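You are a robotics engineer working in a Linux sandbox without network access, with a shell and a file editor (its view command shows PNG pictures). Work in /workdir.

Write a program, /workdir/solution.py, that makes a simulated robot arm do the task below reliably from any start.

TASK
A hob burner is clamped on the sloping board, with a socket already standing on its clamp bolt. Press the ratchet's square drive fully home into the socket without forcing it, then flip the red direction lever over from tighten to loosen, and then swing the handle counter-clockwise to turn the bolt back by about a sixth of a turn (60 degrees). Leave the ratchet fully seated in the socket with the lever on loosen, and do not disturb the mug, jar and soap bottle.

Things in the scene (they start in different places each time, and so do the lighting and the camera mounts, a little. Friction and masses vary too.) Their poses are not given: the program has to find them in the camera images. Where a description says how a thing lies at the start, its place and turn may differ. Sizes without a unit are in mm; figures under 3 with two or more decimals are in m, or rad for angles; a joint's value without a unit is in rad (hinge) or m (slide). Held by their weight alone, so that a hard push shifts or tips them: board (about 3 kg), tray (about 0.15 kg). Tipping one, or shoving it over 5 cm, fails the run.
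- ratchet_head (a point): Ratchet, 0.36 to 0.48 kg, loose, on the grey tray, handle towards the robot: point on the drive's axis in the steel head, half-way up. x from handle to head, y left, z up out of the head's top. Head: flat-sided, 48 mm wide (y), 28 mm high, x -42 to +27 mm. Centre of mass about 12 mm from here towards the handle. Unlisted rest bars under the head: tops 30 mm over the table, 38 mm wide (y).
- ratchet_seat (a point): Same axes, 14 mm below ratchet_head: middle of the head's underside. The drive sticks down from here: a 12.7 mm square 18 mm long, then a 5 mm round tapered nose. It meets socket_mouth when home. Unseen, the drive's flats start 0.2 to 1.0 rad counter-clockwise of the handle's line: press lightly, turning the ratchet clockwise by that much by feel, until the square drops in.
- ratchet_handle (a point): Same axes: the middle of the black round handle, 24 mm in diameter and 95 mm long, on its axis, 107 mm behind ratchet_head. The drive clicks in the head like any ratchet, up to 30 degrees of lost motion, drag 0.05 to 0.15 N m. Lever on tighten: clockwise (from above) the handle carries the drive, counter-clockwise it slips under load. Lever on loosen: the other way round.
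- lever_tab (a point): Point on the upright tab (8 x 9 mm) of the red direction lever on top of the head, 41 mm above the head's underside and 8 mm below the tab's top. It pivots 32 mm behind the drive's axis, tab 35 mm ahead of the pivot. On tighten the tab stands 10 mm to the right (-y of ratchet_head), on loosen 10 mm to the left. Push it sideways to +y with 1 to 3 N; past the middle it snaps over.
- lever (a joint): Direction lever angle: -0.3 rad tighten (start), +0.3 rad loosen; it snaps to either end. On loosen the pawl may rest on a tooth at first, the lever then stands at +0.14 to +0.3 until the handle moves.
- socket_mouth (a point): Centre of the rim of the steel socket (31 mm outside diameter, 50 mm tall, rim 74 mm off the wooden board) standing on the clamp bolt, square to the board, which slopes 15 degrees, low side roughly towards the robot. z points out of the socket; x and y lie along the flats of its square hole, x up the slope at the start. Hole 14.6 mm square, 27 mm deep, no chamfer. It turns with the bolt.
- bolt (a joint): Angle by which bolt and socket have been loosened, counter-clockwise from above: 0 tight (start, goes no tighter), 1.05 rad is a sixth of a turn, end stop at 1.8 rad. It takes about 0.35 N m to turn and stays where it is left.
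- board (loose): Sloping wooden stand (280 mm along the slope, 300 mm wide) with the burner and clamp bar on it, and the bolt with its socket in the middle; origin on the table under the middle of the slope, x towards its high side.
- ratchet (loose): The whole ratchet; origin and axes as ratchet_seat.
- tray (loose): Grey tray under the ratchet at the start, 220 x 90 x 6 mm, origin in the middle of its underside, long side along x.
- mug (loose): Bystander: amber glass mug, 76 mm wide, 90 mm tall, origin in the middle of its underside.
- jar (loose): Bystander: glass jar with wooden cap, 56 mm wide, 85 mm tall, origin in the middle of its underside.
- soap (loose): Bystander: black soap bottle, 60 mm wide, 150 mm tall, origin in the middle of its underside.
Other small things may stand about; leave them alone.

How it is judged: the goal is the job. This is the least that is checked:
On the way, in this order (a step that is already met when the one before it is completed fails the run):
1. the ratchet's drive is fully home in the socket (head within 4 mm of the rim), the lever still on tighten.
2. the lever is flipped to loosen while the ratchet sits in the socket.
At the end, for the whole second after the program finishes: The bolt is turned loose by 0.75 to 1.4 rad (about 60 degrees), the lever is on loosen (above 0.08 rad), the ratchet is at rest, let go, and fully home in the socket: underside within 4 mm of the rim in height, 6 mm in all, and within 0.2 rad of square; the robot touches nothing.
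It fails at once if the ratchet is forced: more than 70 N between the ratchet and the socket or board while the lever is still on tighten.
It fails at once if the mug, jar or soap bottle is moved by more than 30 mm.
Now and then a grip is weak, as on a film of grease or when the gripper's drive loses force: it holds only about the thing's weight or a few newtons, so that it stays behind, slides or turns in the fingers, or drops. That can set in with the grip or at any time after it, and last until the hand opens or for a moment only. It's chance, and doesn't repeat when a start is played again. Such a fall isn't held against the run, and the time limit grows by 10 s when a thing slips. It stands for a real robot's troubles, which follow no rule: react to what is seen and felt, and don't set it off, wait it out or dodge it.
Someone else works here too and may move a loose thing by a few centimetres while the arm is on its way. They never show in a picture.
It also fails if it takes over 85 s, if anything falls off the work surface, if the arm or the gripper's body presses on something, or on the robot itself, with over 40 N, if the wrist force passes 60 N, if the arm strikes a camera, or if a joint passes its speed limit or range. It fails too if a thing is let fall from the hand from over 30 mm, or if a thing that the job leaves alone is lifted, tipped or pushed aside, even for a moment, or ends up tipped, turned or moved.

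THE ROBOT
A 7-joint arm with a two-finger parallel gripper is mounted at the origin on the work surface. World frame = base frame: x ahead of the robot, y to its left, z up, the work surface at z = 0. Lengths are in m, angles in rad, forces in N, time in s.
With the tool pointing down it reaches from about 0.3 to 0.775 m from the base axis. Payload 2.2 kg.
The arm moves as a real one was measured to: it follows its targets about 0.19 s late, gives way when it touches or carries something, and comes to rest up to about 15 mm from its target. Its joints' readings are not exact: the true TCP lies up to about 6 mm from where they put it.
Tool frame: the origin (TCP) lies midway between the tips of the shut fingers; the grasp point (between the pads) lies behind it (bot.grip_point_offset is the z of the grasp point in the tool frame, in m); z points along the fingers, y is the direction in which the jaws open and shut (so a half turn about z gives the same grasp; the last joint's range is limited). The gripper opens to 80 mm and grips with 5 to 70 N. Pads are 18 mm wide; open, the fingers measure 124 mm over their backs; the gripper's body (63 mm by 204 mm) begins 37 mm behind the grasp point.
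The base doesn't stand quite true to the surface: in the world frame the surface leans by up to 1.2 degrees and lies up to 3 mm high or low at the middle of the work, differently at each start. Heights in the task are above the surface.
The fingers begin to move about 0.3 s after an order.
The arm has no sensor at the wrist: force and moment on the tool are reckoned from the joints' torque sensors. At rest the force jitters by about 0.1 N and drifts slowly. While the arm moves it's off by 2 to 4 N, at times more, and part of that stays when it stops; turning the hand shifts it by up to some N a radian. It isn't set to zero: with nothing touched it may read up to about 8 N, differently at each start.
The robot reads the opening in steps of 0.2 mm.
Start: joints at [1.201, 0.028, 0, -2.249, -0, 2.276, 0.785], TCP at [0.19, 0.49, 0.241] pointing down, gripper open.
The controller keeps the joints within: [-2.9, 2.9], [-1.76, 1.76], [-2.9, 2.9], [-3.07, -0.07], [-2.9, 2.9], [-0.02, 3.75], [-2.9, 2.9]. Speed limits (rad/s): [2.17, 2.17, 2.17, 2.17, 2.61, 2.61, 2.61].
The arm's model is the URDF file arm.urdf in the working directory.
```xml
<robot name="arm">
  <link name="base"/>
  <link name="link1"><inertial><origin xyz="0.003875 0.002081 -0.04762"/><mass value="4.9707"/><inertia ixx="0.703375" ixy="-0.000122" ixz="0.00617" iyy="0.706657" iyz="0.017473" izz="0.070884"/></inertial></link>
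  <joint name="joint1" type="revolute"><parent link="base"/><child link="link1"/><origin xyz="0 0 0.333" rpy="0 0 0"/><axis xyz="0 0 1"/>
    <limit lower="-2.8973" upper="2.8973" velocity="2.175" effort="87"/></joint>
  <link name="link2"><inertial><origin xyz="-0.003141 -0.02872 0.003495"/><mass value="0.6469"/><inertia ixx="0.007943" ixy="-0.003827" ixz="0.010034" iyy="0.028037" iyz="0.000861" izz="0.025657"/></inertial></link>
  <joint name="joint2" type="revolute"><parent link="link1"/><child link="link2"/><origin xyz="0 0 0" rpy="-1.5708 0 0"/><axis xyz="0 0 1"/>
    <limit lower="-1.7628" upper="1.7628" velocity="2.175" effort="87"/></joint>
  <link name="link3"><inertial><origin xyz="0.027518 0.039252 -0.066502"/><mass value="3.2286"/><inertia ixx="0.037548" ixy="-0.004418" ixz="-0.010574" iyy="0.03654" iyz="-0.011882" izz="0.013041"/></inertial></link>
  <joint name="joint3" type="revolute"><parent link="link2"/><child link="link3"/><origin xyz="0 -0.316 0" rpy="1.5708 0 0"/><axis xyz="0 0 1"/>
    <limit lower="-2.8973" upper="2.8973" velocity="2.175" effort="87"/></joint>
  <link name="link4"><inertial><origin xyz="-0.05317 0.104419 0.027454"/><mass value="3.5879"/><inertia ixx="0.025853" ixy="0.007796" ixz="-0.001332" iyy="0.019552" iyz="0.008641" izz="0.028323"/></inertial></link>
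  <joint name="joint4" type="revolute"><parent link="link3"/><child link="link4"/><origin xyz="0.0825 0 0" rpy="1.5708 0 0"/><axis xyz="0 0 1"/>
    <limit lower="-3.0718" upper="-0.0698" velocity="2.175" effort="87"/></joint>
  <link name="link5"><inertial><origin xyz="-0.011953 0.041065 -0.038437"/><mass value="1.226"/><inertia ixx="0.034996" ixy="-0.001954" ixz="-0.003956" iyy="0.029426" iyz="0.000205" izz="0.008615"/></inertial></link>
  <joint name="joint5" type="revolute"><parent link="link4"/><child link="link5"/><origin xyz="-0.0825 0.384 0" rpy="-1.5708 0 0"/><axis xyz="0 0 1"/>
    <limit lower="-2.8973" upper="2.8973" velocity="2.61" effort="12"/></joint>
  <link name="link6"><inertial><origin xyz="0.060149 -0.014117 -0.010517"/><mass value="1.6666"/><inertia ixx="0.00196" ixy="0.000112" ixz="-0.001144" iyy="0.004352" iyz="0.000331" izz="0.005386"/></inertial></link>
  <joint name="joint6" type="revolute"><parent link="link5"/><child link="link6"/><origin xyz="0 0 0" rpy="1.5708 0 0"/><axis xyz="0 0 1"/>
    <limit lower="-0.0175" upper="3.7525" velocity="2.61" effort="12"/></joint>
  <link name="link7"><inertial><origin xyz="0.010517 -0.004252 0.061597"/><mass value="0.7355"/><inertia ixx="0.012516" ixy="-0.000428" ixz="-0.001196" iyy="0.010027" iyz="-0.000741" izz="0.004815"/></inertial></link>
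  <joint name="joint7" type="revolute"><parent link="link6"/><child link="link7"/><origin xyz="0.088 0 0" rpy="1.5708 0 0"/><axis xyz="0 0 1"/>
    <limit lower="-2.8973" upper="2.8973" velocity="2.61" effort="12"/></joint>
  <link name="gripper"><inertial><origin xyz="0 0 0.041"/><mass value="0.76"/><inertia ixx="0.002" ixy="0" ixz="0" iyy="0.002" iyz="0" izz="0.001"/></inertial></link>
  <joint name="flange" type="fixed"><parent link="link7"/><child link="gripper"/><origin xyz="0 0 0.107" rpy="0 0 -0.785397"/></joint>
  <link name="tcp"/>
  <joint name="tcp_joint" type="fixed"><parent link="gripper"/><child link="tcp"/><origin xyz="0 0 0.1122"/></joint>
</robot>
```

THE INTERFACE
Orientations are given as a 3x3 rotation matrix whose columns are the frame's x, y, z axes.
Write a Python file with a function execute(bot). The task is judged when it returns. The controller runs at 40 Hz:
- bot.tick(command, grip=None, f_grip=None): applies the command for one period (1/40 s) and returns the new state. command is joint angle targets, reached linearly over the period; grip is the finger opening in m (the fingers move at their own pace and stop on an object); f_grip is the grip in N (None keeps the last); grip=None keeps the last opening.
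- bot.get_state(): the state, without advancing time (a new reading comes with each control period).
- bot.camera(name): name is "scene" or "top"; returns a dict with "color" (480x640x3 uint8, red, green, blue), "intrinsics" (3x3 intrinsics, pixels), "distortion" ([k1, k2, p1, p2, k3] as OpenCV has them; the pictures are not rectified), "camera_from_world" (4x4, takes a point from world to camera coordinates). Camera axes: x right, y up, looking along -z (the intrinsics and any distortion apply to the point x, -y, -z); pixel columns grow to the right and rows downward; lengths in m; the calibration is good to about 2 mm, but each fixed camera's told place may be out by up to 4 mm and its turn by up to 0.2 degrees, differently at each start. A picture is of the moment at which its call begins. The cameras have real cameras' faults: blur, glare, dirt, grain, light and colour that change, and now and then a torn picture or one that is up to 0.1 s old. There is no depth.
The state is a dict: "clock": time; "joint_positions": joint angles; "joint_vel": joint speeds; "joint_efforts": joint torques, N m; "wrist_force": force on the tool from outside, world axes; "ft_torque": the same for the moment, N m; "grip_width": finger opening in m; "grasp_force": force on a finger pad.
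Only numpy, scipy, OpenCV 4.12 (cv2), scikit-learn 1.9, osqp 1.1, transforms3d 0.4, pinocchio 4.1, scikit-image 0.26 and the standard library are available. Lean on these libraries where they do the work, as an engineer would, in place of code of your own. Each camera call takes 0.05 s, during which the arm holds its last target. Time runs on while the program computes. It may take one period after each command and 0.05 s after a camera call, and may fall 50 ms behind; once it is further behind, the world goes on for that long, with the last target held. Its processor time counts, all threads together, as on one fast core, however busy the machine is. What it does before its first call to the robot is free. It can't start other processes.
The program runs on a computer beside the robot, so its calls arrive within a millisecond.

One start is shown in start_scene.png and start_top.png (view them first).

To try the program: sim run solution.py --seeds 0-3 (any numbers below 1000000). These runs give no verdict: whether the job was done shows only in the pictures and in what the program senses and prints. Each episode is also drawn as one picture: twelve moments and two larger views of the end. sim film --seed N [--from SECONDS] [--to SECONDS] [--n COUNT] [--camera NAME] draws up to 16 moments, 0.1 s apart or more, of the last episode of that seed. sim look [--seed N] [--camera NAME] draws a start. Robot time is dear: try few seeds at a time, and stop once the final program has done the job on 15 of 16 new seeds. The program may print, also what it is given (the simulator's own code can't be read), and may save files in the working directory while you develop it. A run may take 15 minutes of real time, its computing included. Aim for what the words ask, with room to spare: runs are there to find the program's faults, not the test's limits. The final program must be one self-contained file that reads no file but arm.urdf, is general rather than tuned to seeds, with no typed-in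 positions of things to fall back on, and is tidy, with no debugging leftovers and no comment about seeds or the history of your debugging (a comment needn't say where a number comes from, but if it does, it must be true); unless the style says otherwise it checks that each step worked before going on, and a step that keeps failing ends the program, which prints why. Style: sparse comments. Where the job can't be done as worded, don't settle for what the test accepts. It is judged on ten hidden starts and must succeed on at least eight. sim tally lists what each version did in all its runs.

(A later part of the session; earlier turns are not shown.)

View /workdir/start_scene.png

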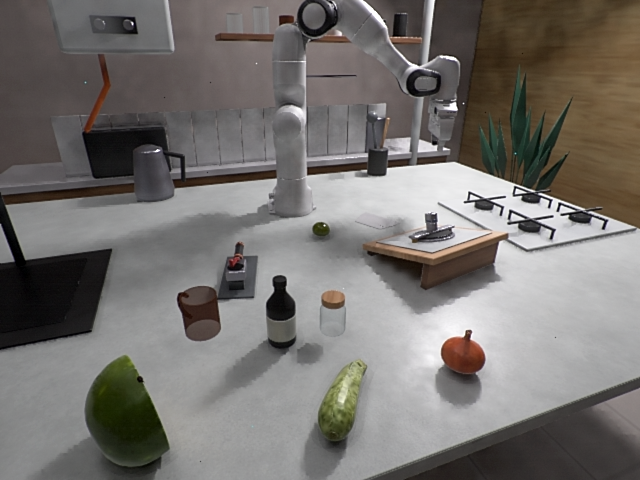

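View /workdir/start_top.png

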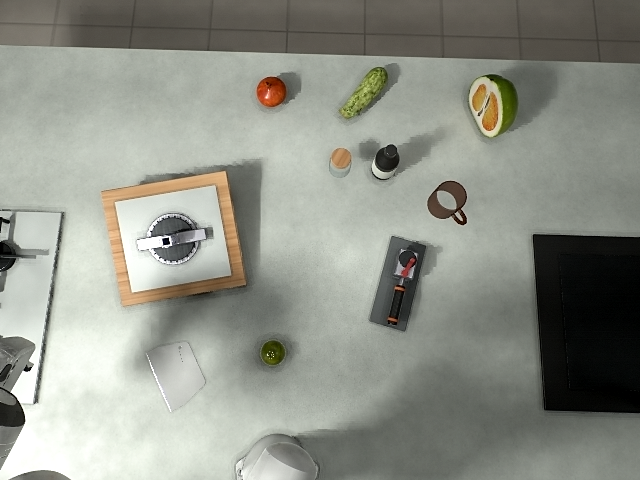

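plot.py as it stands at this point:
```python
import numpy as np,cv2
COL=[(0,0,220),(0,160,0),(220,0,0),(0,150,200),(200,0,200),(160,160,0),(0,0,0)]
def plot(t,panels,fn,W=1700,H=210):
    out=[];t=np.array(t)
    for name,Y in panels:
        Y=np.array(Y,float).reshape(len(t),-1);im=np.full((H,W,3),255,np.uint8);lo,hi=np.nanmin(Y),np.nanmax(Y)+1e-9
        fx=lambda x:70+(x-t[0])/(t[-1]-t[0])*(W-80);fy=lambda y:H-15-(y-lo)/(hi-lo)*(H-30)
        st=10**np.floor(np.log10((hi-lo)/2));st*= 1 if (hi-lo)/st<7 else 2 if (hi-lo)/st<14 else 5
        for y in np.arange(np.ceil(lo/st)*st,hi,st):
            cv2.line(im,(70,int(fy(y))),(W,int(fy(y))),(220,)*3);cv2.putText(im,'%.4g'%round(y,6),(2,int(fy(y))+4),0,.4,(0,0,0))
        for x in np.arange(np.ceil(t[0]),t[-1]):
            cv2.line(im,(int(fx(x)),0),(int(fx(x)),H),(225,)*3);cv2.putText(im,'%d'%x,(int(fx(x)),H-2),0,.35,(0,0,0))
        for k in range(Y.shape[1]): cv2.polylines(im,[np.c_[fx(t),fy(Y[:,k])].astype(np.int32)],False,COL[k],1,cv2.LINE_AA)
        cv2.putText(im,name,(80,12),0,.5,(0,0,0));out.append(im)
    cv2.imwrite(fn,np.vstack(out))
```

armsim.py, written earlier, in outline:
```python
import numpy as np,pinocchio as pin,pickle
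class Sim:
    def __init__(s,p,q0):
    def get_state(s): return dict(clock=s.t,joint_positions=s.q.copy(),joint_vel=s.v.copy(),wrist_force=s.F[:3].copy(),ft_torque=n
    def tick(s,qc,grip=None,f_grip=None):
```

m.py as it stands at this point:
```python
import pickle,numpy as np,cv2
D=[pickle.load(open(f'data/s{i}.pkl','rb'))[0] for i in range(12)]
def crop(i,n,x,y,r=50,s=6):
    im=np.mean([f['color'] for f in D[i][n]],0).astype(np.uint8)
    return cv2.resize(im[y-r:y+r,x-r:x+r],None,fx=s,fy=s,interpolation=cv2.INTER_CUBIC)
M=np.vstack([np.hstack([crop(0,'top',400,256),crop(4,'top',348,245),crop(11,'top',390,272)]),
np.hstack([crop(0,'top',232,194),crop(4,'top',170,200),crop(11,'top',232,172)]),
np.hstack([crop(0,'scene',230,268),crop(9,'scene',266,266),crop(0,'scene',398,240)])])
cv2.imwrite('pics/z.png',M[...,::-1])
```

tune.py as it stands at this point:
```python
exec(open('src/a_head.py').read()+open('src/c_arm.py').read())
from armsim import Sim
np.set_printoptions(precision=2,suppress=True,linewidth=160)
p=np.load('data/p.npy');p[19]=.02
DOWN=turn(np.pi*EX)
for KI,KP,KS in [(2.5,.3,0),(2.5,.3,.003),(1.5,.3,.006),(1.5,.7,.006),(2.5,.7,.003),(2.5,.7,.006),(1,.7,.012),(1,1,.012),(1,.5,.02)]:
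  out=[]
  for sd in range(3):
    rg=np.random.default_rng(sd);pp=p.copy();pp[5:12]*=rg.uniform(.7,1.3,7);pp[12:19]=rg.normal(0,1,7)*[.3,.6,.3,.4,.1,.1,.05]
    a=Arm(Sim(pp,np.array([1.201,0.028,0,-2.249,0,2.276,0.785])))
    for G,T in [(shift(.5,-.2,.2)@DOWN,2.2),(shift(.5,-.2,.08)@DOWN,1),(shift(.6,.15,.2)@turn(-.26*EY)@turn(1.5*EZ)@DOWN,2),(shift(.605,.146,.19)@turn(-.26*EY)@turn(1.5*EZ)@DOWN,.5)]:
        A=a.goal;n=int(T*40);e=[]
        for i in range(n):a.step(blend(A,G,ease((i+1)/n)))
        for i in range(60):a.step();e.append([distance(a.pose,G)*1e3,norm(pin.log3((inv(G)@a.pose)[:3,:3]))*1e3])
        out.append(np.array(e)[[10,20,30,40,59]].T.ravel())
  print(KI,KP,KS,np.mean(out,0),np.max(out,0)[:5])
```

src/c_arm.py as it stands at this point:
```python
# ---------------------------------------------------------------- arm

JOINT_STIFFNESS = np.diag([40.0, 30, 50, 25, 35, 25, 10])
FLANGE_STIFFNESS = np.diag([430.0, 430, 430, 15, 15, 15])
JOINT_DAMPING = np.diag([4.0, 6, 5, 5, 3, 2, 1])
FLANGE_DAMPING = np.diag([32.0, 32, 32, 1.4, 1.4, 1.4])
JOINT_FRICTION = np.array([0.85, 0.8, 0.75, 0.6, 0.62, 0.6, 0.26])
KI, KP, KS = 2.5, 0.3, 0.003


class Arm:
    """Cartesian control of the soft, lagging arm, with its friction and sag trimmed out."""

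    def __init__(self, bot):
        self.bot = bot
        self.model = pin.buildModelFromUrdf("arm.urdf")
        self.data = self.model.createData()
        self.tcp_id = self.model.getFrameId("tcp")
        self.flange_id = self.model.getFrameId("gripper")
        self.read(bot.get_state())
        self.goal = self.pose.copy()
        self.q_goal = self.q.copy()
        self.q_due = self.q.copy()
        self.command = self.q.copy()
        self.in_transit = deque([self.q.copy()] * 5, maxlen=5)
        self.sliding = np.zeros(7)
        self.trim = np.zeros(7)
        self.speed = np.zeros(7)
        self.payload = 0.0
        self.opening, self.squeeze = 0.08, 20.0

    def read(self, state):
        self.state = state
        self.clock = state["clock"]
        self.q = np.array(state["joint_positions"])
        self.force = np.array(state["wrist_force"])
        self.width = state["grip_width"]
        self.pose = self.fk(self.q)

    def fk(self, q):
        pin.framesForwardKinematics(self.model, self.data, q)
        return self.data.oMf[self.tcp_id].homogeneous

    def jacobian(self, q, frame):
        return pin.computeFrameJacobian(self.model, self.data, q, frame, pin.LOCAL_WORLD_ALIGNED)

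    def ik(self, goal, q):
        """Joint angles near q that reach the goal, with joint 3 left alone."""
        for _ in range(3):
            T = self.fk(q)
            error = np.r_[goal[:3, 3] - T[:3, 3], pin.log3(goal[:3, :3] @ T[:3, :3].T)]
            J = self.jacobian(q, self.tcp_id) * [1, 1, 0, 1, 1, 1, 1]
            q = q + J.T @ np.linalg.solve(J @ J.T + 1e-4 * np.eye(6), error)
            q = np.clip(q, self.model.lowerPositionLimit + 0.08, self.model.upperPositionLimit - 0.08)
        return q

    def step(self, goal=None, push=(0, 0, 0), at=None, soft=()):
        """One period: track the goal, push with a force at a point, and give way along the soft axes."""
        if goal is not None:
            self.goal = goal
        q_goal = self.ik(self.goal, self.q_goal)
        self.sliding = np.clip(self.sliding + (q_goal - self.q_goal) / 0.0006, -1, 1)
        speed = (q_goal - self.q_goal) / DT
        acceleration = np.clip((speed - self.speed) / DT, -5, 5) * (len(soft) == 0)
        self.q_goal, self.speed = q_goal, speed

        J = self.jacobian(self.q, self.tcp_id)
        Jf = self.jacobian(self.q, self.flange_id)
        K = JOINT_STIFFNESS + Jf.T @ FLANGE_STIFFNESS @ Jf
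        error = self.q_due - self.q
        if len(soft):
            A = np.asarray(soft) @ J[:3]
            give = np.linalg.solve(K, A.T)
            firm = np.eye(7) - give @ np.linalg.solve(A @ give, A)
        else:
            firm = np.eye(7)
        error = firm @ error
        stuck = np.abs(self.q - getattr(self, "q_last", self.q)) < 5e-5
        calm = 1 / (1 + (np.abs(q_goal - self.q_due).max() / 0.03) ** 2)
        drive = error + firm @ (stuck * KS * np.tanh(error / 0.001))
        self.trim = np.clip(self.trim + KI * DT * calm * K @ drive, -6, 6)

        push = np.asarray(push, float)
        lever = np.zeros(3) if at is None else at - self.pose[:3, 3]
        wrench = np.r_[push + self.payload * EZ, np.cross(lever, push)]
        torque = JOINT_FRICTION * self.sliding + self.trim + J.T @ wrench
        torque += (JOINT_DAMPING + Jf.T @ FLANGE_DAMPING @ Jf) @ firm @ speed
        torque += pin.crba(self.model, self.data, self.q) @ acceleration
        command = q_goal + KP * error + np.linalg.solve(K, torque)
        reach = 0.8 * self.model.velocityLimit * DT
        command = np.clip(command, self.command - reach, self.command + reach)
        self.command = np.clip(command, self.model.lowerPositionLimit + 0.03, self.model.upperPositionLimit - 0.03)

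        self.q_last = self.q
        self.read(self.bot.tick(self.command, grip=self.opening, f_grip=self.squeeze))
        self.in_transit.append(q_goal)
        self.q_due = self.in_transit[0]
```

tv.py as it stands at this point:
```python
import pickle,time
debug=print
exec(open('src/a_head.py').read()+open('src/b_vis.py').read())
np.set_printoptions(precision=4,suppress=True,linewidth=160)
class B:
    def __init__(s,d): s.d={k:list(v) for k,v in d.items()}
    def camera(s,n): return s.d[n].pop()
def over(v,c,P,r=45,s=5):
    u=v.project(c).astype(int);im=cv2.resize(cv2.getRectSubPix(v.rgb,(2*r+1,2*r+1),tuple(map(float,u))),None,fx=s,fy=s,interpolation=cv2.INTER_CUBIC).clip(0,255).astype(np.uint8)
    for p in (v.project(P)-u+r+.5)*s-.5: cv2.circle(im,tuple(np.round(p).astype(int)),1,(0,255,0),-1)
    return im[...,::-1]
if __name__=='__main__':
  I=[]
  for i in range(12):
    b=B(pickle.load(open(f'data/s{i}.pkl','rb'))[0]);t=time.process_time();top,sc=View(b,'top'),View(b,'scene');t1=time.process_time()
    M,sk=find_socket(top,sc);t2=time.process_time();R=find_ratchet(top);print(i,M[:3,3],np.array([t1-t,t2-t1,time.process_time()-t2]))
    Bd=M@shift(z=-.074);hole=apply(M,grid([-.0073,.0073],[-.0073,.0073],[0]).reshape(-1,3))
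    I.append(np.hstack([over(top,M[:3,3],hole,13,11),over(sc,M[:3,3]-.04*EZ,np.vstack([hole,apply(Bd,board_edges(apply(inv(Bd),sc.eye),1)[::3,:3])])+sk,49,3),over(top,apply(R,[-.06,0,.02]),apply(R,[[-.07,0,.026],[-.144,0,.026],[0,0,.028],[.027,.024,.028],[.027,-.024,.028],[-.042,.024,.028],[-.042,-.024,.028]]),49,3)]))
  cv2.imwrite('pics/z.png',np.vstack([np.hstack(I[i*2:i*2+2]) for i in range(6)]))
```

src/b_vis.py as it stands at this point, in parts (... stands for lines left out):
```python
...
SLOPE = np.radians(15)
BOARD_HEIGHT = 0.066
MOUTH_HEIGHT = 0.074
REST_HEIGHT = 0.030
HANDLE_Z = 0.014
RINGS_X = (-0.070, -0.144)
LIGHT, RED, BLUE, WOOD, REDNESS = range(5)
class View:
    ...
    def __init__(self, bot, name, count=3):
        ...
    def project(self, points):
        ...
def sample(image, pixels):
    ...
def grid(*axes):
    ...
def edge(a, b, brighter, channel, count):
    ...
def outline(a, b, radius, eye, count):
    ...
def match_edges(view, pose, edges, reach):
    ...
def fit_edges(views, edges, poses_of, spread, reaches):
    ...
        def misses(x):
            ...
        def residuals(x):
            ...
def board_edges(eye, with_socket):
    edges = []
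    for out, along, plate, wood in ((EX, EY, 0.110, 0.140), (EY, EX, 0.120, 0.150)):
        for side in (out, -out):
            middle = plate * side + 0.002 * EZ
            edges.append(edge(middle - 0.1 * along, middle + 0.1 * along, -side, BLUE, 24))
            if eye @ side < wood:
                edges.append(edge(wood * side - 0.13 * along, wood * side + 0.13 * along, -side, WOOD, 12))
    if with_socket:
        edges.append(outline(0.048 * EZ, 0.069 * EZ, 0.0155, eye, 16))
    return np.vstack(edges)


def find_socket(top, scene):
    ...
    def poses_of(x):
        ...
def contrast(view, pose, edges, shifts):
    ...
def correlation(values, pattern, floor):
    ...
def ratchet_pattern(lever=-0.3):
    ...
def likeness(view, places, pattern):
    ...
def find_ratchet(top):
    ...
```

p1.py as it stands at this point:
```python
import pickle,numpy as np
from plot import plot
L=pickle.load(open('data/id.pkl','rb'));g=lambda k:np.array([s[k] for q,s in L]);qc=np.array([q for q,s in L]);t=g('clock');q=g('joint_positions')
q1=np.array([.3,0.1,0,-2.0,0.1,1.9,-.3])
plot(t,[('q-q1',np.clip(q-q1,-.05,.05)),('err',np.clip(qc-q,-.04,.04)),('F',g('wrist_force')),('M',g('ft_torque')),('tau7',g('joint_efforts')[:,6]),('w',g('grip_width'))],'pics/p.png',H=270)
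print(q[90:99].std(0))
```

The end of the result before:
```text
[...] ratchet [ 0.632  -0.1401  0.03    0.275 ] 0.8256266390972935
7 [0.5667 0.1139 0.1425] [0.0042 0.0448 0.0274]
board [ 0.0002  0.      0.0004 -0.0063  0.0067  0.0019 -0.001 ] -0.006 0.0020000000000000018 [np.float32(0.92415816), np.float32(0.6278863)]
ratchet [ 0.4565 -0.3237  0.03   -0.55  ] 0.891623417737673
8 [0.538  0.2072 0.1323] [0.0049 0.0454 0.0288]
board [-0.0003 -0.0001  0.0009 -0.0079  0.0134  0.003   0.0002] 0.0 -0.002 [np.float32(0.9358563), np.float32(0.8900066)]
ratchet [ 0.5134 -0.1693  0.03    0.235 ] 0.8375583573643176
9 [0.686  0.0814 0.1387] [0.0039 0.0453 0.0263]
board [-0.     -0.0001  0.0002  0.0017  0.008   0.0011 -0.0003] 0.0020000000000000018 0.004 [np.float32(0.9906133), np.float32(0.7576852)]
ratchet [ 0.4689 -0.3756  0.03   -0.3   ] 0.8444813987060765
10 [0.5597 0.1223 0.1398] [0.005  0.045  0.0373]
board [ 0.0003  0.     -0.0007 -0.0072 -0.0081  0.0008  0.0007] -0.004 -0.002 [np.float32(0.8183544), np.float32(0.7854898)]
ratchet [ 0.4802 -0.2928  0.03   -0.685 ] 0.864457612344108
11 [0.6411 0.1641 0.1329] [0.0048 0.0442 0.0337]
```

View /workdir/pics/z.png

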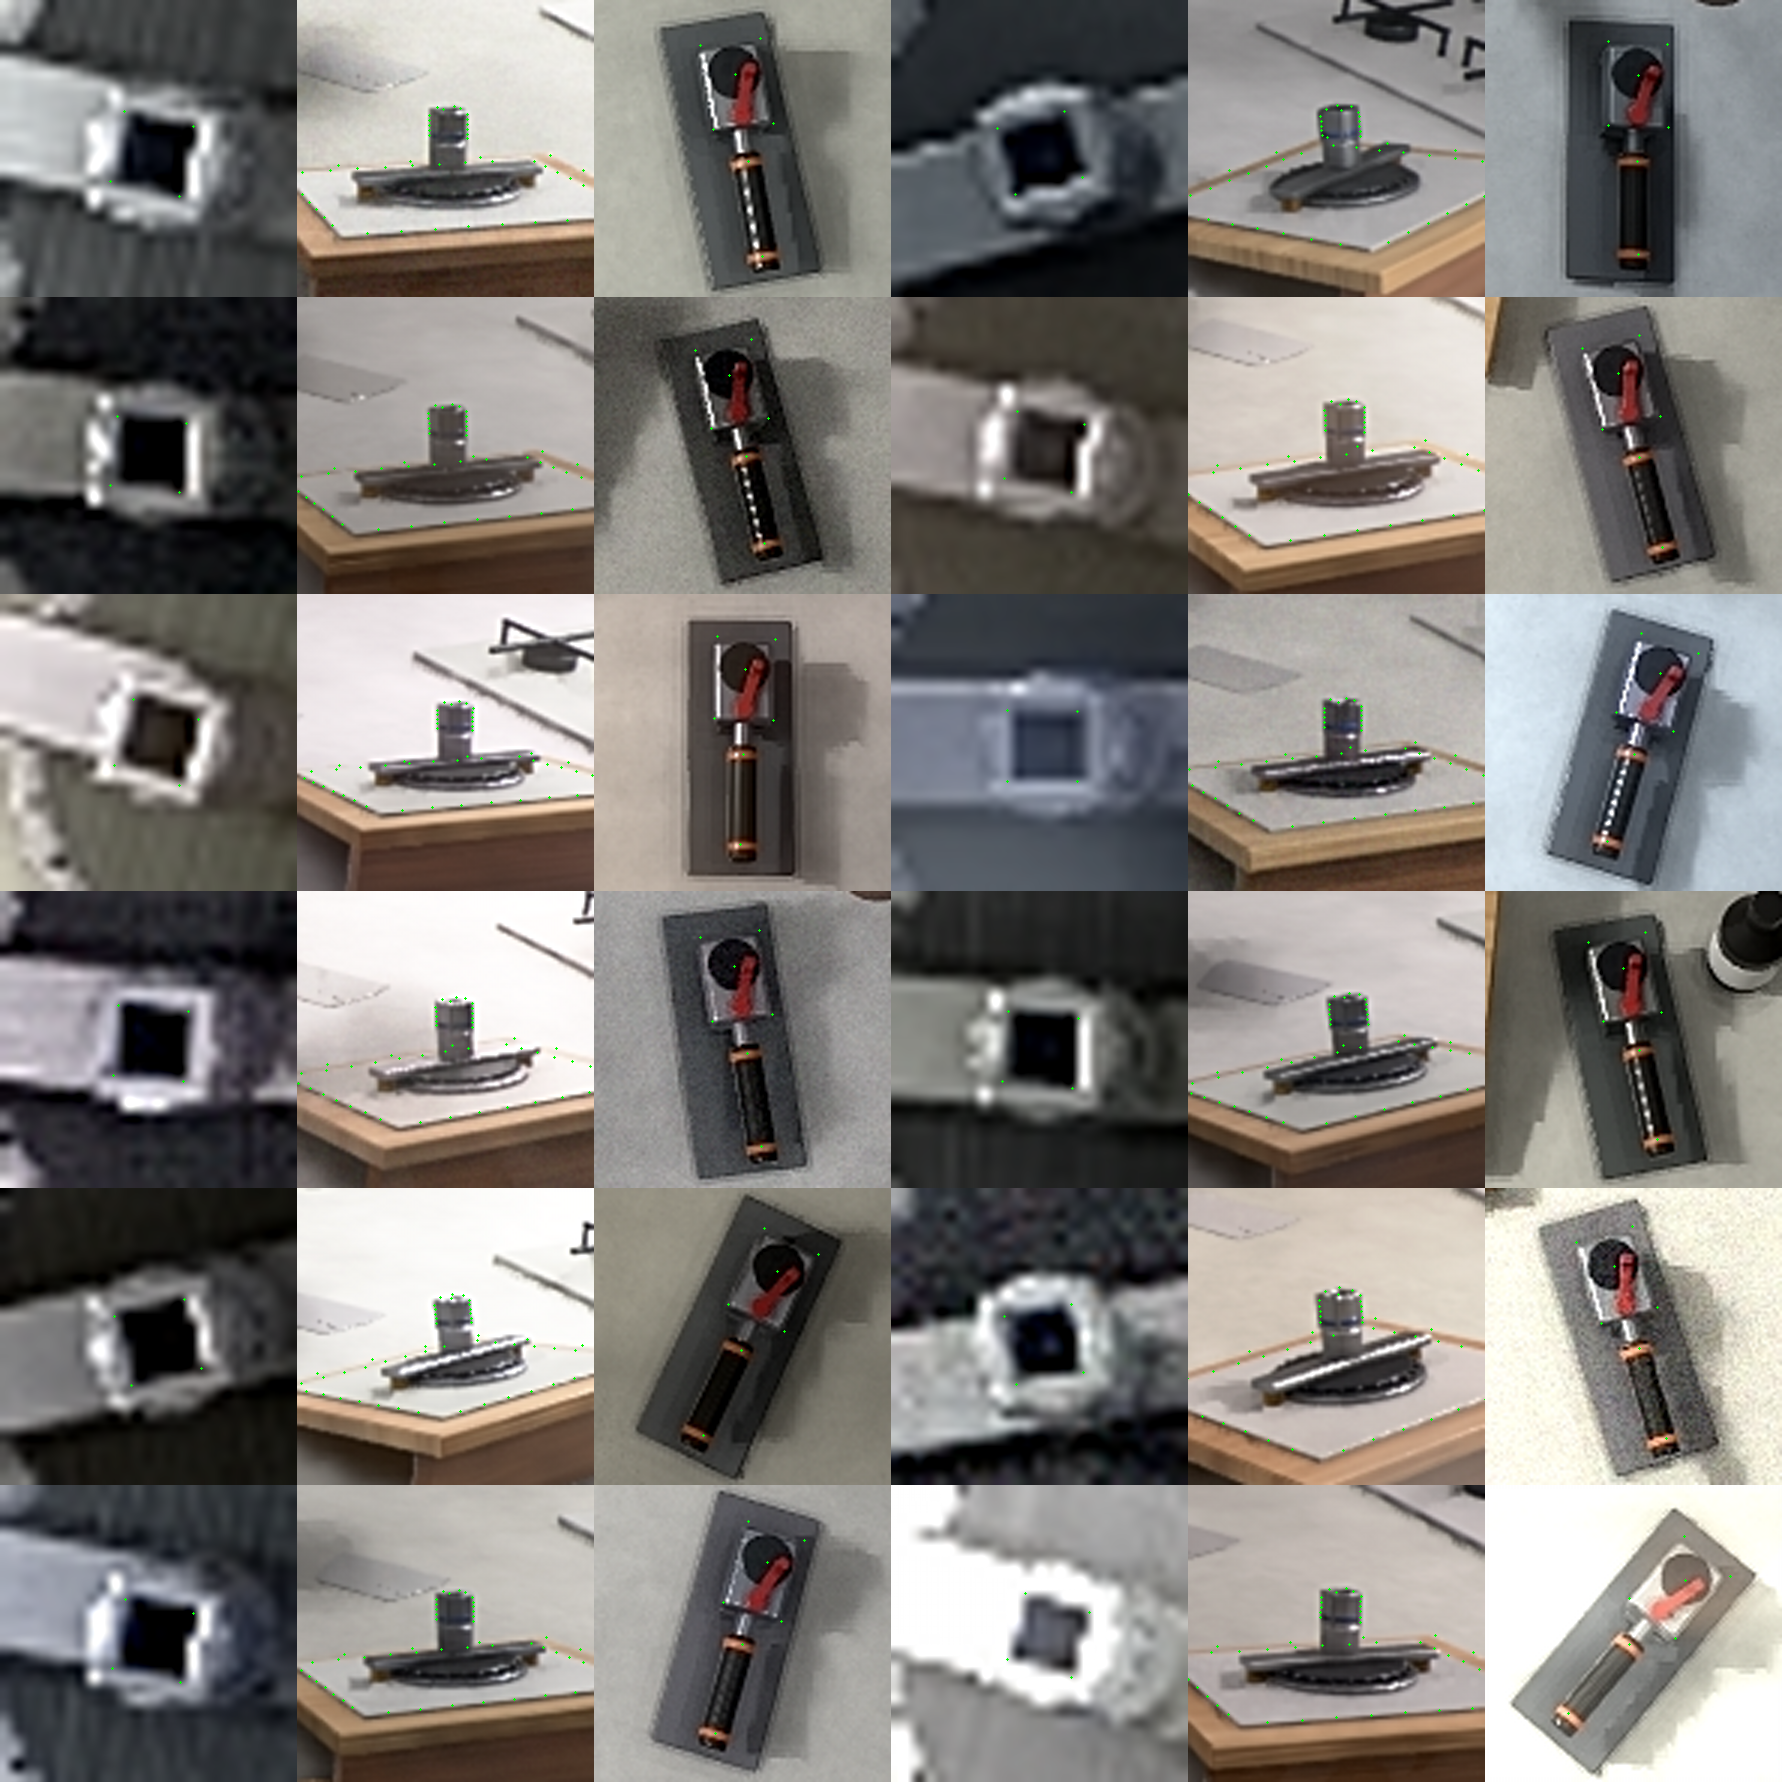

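```bash
cd /workdir; python - <<'E'
s=open('src/c_arm.py').read()
s=s.replace('''        stuck = np.abs(self.q - getattr(self, "q_last", self.q)) < 5e-5\n''','').replace('''        drive = error + firm @ (stuck * KS * np.tanh(error / 0.001))\n''','').replace("K @ drive","K @ error").replace("        self.q_last = self.q\n","").replace("KI, KP, KS = 2.5, 0.3, 0.003","KI, KP = 2.5, 0.3")
s+='''    def wait(self, seconds, **how):
        for _ in range(round(seconds / DT)):
            self.step(**how)

    def move(self, goal, speed=0.25, spin=0.9):
        start = self.goal
        length, angle = distance(start, goal), norm(pin.log3(start[:3, :3].T @ goal[:3, :3]))
        seconds = max(length / speed, angle / spin, 2.4 * np.sqrt(length), np.sqrt(angle), 0.3)
        for u in np.linspace(0, 1, int(seconds / DT) + 2)[1:]:
            self.step(blend(start, goal, ease(u)))

    def settle(self, tolerance=0.0012, seconds=1.2):
        self.wait(0.2)
        deadline = self.clock + seconds
        while distance(self.pose, self.goal) > tolerance and self.clock < deadline:
            self.step()

    def advance(self, length, speed, limit):
        """Move along the fingers; stop there and return True if something is met."""
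        start, axis, gone = self.goal, self.goal[:3, 2], 0.0
        past = deque([(self.force, self.trim)], maxlen=20)
        while gone < length:
            gone += speed * DT * min(1, len(past) / 6, 0.2 + (length - gone) / (0.15 * speed))
            self.step(start @ shift(z=gone))
            past.append((self.force, self.trim))
            felt = (past[0][0] - self.force) @ axis
            behind = (self.fk(self.q_due) - self.pose)[:3, 3] @ axis
            if (felt > limit and behind > 0.0025) or felt > 3 * limit:
                self.trim = past[len(past) // 2][1]
                self.place_goal(start @ shift(z=(self.pose - start)[:3, 3] @ axis))
                return True
        return False

    def place_goal(self, goal):
        """Put the goal where the arm already is, without asking for a motion."""
        self.goal = goal
        self.q_goal = self.q_due = self.ik(goal, self.q_goal)
        self.in_transit.extend([self.q_goal] * self.in_transit.maxlen)
        self.speed = np.zeros(7)

    def grip(self, opening, squeeze, **how):
        """Move the fingers and wait until they have stopped."""
        self.opening, self.squeeze = opening, squeeze
        self.wait(0.4, **how)
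        widths = deque([np.inf], maxlen=5)
        deadline = self.clock + 2.0
        while np.ptp([*widths, self.width]) > 0.0003 and self.clock < deadline:
            widths.append(self.width)
            self.step(**how)


'''
open('src/c_arm.py','w').write(s)
s=open('src/b_vis.py').read()
s=s.replace('''    if with_socket:
''','''            if not with_socket:
                middle = 0.0073 * side + MOUTH_HEIGHT * EZ
                edges.append(edge(middle - 0.004 * along, middle + 0.004 * along, side, LIGHT, 8))
    if with_socket:
''')
s+='''def handle_edges(eye):
    axis = HANDLE_Z * EZ
    edges = [outline(axis - 0.136 * EX, axis - 0.078 * EX, 0.012, eye, 16)]
    side = unit(np.cross(EX, eye - axis))
    front = np.cross(side, EX)
    for x in RINGS_X:
        for angle in np.linspace(-0.7, 0.7, 7):
            radial = np.cos(angle) * front + np.sin(angle) * side
            for s in (EX, -EX):
                edges.append(np.r_[axis + x * EX + 0.003 * s + 0.0125 * radial, np.cross(EX, radial), -s, RED])
    return np.vstack(edges)


def locate_held(top, scene, skew, expected):
    """Pose of the ratchet in the hand, from its handle, given where the arm's readings put it."""
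    edges = [handle_edges(apply(inv(expected), view.eye)) for view in (top, scene)]
    steps = np.arange(-0.016, 0.017, 0.002)
    shifts = grid(steps, steps, steps).reshape(-1, 3)
    score = contrast(top, expected, edges[0][::3], shifts) + contrast(scene, expected, edges[1][::3], shifts + skew)
    rough = shift(*shifts[np.argmax(score)]) @ expected

    def poses_of(x):
        pose = rough @ shift(*x[:3]) @ turn([0, x[3], x[4]])
        return pose, shift(*skew) @ pose

    x, support = fit_edges([top, scene], edges, poses_of, np.array([0.004, 0.004, 0.006, 0.02, 0.003]), (2, 1.5))
    debug("held", shifts[np.argmax(score)], score.max(), x, support)
    return poses_of(x)[0]


'''
open('src/b_vis.py','w').write(s)
E
cat > src/d_task.py <<'E'
DOWN = turn(np.pi * EX)
def execute(bot):
    top, scene = View(bot, "top"), View(bot, "scene")
    mouth, skew = find_socket(top, scene)
    rat = find_ratchet(top)
    arm = Arm(bot)
    arm.move(rat @ shift(-.01,0,.18) @ DOWN, .4)
    arm.move(rat @ shift(-.01,0,.055) @ DOWN); arm.settle(.002)
    View(bot,"top"),View(bot,"scene")
    debug("touch", arm.advance(.066,.035,4), arm.pose[:3,3])
    z0=arm.pose[2,3]-.0032
    arm.move(arm.goal@shift(z=-.004)); arm.settle()
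    arm.grip(0.03,70)
    gz=arm.pose[2,3]-z0
    hold=inv(shift(-.01,0,gz)@DOWN)
    debug("gripped",arm.width,gz,arm.state["grasp_force"])
    arm.payload=4.1
    arm.move(shift(z=.17)@arm.goal)
    arm.move(mouth@shift(z=.045)@turn(1.5*EZ)@inv(hold)); arm.settle()
    arm.wait(.2)
    top, scene = View(bot, "top"), View(bot, "scene")
    exp=arm.pose@hold
    seen=locate_held(top,scene,skew,exp)
    KEEP.update(mouth=mouth,skew=skew,exp=exp,hold=hold)
    mouth=shift(*(exp-seen)[:3,3])@mouth
    KEEP.update(m2=mouth)
    arm.move(mouth@shift(z=.032)@turn(1.5*EZ)@inv(hold)); arm.settle(.0007)
    rel=lambda: inv(mouth)@arm.pose@hold
    debug("land",arm.advance(.03,.015,3),rel()[:3,3])
    n=mouth[:3,2];a=1.5
    for i in range(170):
        z=rel()[2,3]
        if i>15 and z>.012: a-=.4*DT
        arm.step(mouth@shift(z=z)@turn(a*EZ)@inv(hold),push=-8*n,at=mouth[:3,3],soft=mouth[:3,:3].T)
    debug("end",rel()[:3,3],a)
    View(bot,"top"),View(bot,"scene")
    arm.payload=0
    arm.grip(.08,20,soft=np.eye(3))
    arm.move(arm.goal@shift(z=-.055));arm.settle()
    View(bot,"top"),View(bot,"scene")
E
cat > src/z_dev.py <<'E'


import pickle as _pk, os as _os
KEEP={}; _CL=[0]
np.set_printoptions(precision=4,suppress=True,linewidth=200,legacy="1.25")
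def debug(*a): print("%.1f"%_CL[0],*[np.round(np.array(x,float),4) if isinstance(x,(float,np.floating,list)) else x for x in a])
class _B:
    def __init__(s,b): s.b=b;s.L=[];s.I=[];s.grip_point_offset=b.grip_point_offset
    def get_state(s): return s.b.get_state()
    def tick(s,q,**k):
        r=s.b.tick(q,**k);_CL[0]=r['clock'];s.L.append((np.array(q),r));return r
    def camera(s,n):
        r=s.b.camera(n);s.I.append((_CL[0],n,r));return r
_ex=execute
def execute(bot):
    b=_B(bot)
    try: _ex(b)
    finally:
        key="%05d"%(int(abs(b.I[0][2]['camera_from_world'][0][3])*1e7)%100000);print("log",key)
        _pk.dump((b.L,b.I,KEEP),open("data/r%s.pkl"%key,"wb"))
E
cat > show.py <<'E'
import sys,pickle
debug=print
exec(open('src/a_head.py').read()+open('src/b_vis.py').read())
from plot import plot
from armsim import m,d,tc
L,I,K=pickle.load(open(f'data/r{sys.argv[1]}.pkl','rb'))
t0,t1=(float(sys.argv[2]),float(sys.argv[3])) if len(sys.argv)>2 else (0,999)
L=[l for l in L if t0<=l[1]['clock']<=t1]
g=lambda k:np.array([s[k] for q,s in L]);qc=np.array([q for q,s in L]);t=g('clock');q=g('joint_positions')
def fk(q): pin.framesForwardKinematics(m,d,q);return d.oMf[tc].homogeneous
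M=K.get('m2',np.eye(4));T=np.array([inv(M)@fk(x)@K.get('hold',np.eye(4)) for x in q]);R=M[:3,:3]
plot(t,[('xy mm',np.clip(T[:,:2,3]*1e3,-15,15)),('z',np.clip(T[:,2,3]*1e3,-10,50 if 'm2' in K else 300)),('tilt',np.clip(T[:,:2,2],-.06,.06)),('yaw',np.unwrap([yaw_of(x) for x in T])),('F',g('wrist_force')@R),('Mz,-tau7',np.c_[g('ft_torque')@R[:,2],g('joint_efforts')[:,6]]),('e7',np.clip((qc-q)[:,6],-.15,.15)),('w,gf',np.c_[g('grip_width')*1e3,g('grasp_force')])],'pics/p.png',H=200)
E
cat src/*.py > dev.py; sim run dev.py --seeds 0-2
```

```text
seed 0: ran (20.52 s, 0.09 s of it while the program computed)
  peaks (forces smoothed over 0.04 s; joint_speed as a share of its limit): {'wrist_N': 11.35, 'joint_speed': 0.79}
  printed:
    0.0 board [ 0.0007  0.0001 -0.0018  0.0061  0.0028  0.0022  0.0004] 0.016 -0.002 [0.9317 0.8008]
    0.0 ratchet [ 0.5246 -0.2868  0.03    0.085 ] 0.8441
    5.7 touch True [ 0.516  -0.2884  0.0347]
    7.2 gripped 0.0482 0.007 68.6143
    10.3 held [ 0.002 -0.002  0.006] 1.6387 [-0.0006  0.     -0.0011  0.0099  0.0008] [0.8702 0.9781]
    12.7 land True [0.0017 0.0002 0.0137]
    17.0 end [ 0.0032  0.0002 -0.0042] 1.29
    log 73040
seed 1: ran (21.17 s, 0.09 s of it while the program computed)
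  peaks (forces smoothed over 0.04 s; joint_speed as a share of its limit): {'wrist_N': 6.61, 'joint_speed': 0.8}
  printed:
    0.0 board [-0.0001  0.0003 -0.0004  0.0048  0.0242  0.0046  0.0002] -0.006 -0.004 [0.9443 0.8581]
    0.0 ratchet [ 0.5152 -0.3442  0.03   -0.08  ] 0.8621
    5.9 touch True [ 0.5066 -0.3442  0.0353]
    7.4 gripped 0.0475 0.007 69.8748
    11.4 held [-0.01   0.012 -0.004] 1.6362 [ 0.0004 -0.0003 -0.0007 -0.0006 -0.0034] [0.8817 1.    ]
    13.4 land True [0.0009 0.0004 0.0235]
    17.6 end [0.0035 0.002  0.0234] -0.04
    log 52283
seed 2: ran (21.65 s, 0.1 s of it while the program computed)
  peaks (forces smoothed over 0.04 s; joint_speed as a share of its limit): {'wrist_N': 6.41, 'joint_speed': 0.76}; upsets: ['board was moved 19 mm at 9.3 s']
  printed:
    0.0 board [-0.0001  0.0001  0.0006  0.0094 -0.0021 -0.001  -0.0005] 0.006 -0.002 [0.9756 0.7425]
    0.0 ratchet [ 0.6296 -0.1747  0.03    0.09  ] 0.8471
    5.7 touch True [ 0.6211 -0.1762  0.033 ]
    7.2 gripped 0.048 0.007 68.7391
    10.0 held [ 0.002 -0.002  0.   ] 1.7919 [-0.0003 -0.0019 -0.0001 -0.0098  0.0013] [0.9667 0.9759]
    13.8 land True [-0.0003 -0.0002  0.0097]
    18.1 end [-0.0006 -0.0004  0.0091] 1.5
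    log 53609
seed 0 drawn, picture: /workdir/pics/film_16_0.png
seed 1 drawn, picture: /workdir/pics/film_16_1.png
seed 2 drawn, picture: /workdir/pics/film_16_2.png
3 run
```

```bash
cd /workdir; cat > ims.py <<'E'
import sys,pickle,itertools
from tv import *
rows=[]
for key in sys.argv[1:]:
    L,I,K=pickle.load(open(f'data/r{key}.pkl','rb'));r=[]
    for (t,n),g in itertools.groupby(I,lambda x:x[:2]):
        v=View(B({n:[x[2] for x in g]}),n)
        if t>8:
            P=apply(K['mouth'],np.zeros((1,3)))+(K['skew'] if n=='scene' else 0)
            r.append(over(v,K['mouth'][:3,3]-.05*EY,P,49,3))
    rows.append(np.hstack(r))
cv2.imwrite('pics/z.png',np.vstack(rows))
E
python ims.py 73040 52283 53609; python show.py 52283 3 22; cp pics/p.png pics/p2.png; python show.py 73040 0 22
```

View /workdir/pics/z.png

View /workdir/pics/p.png

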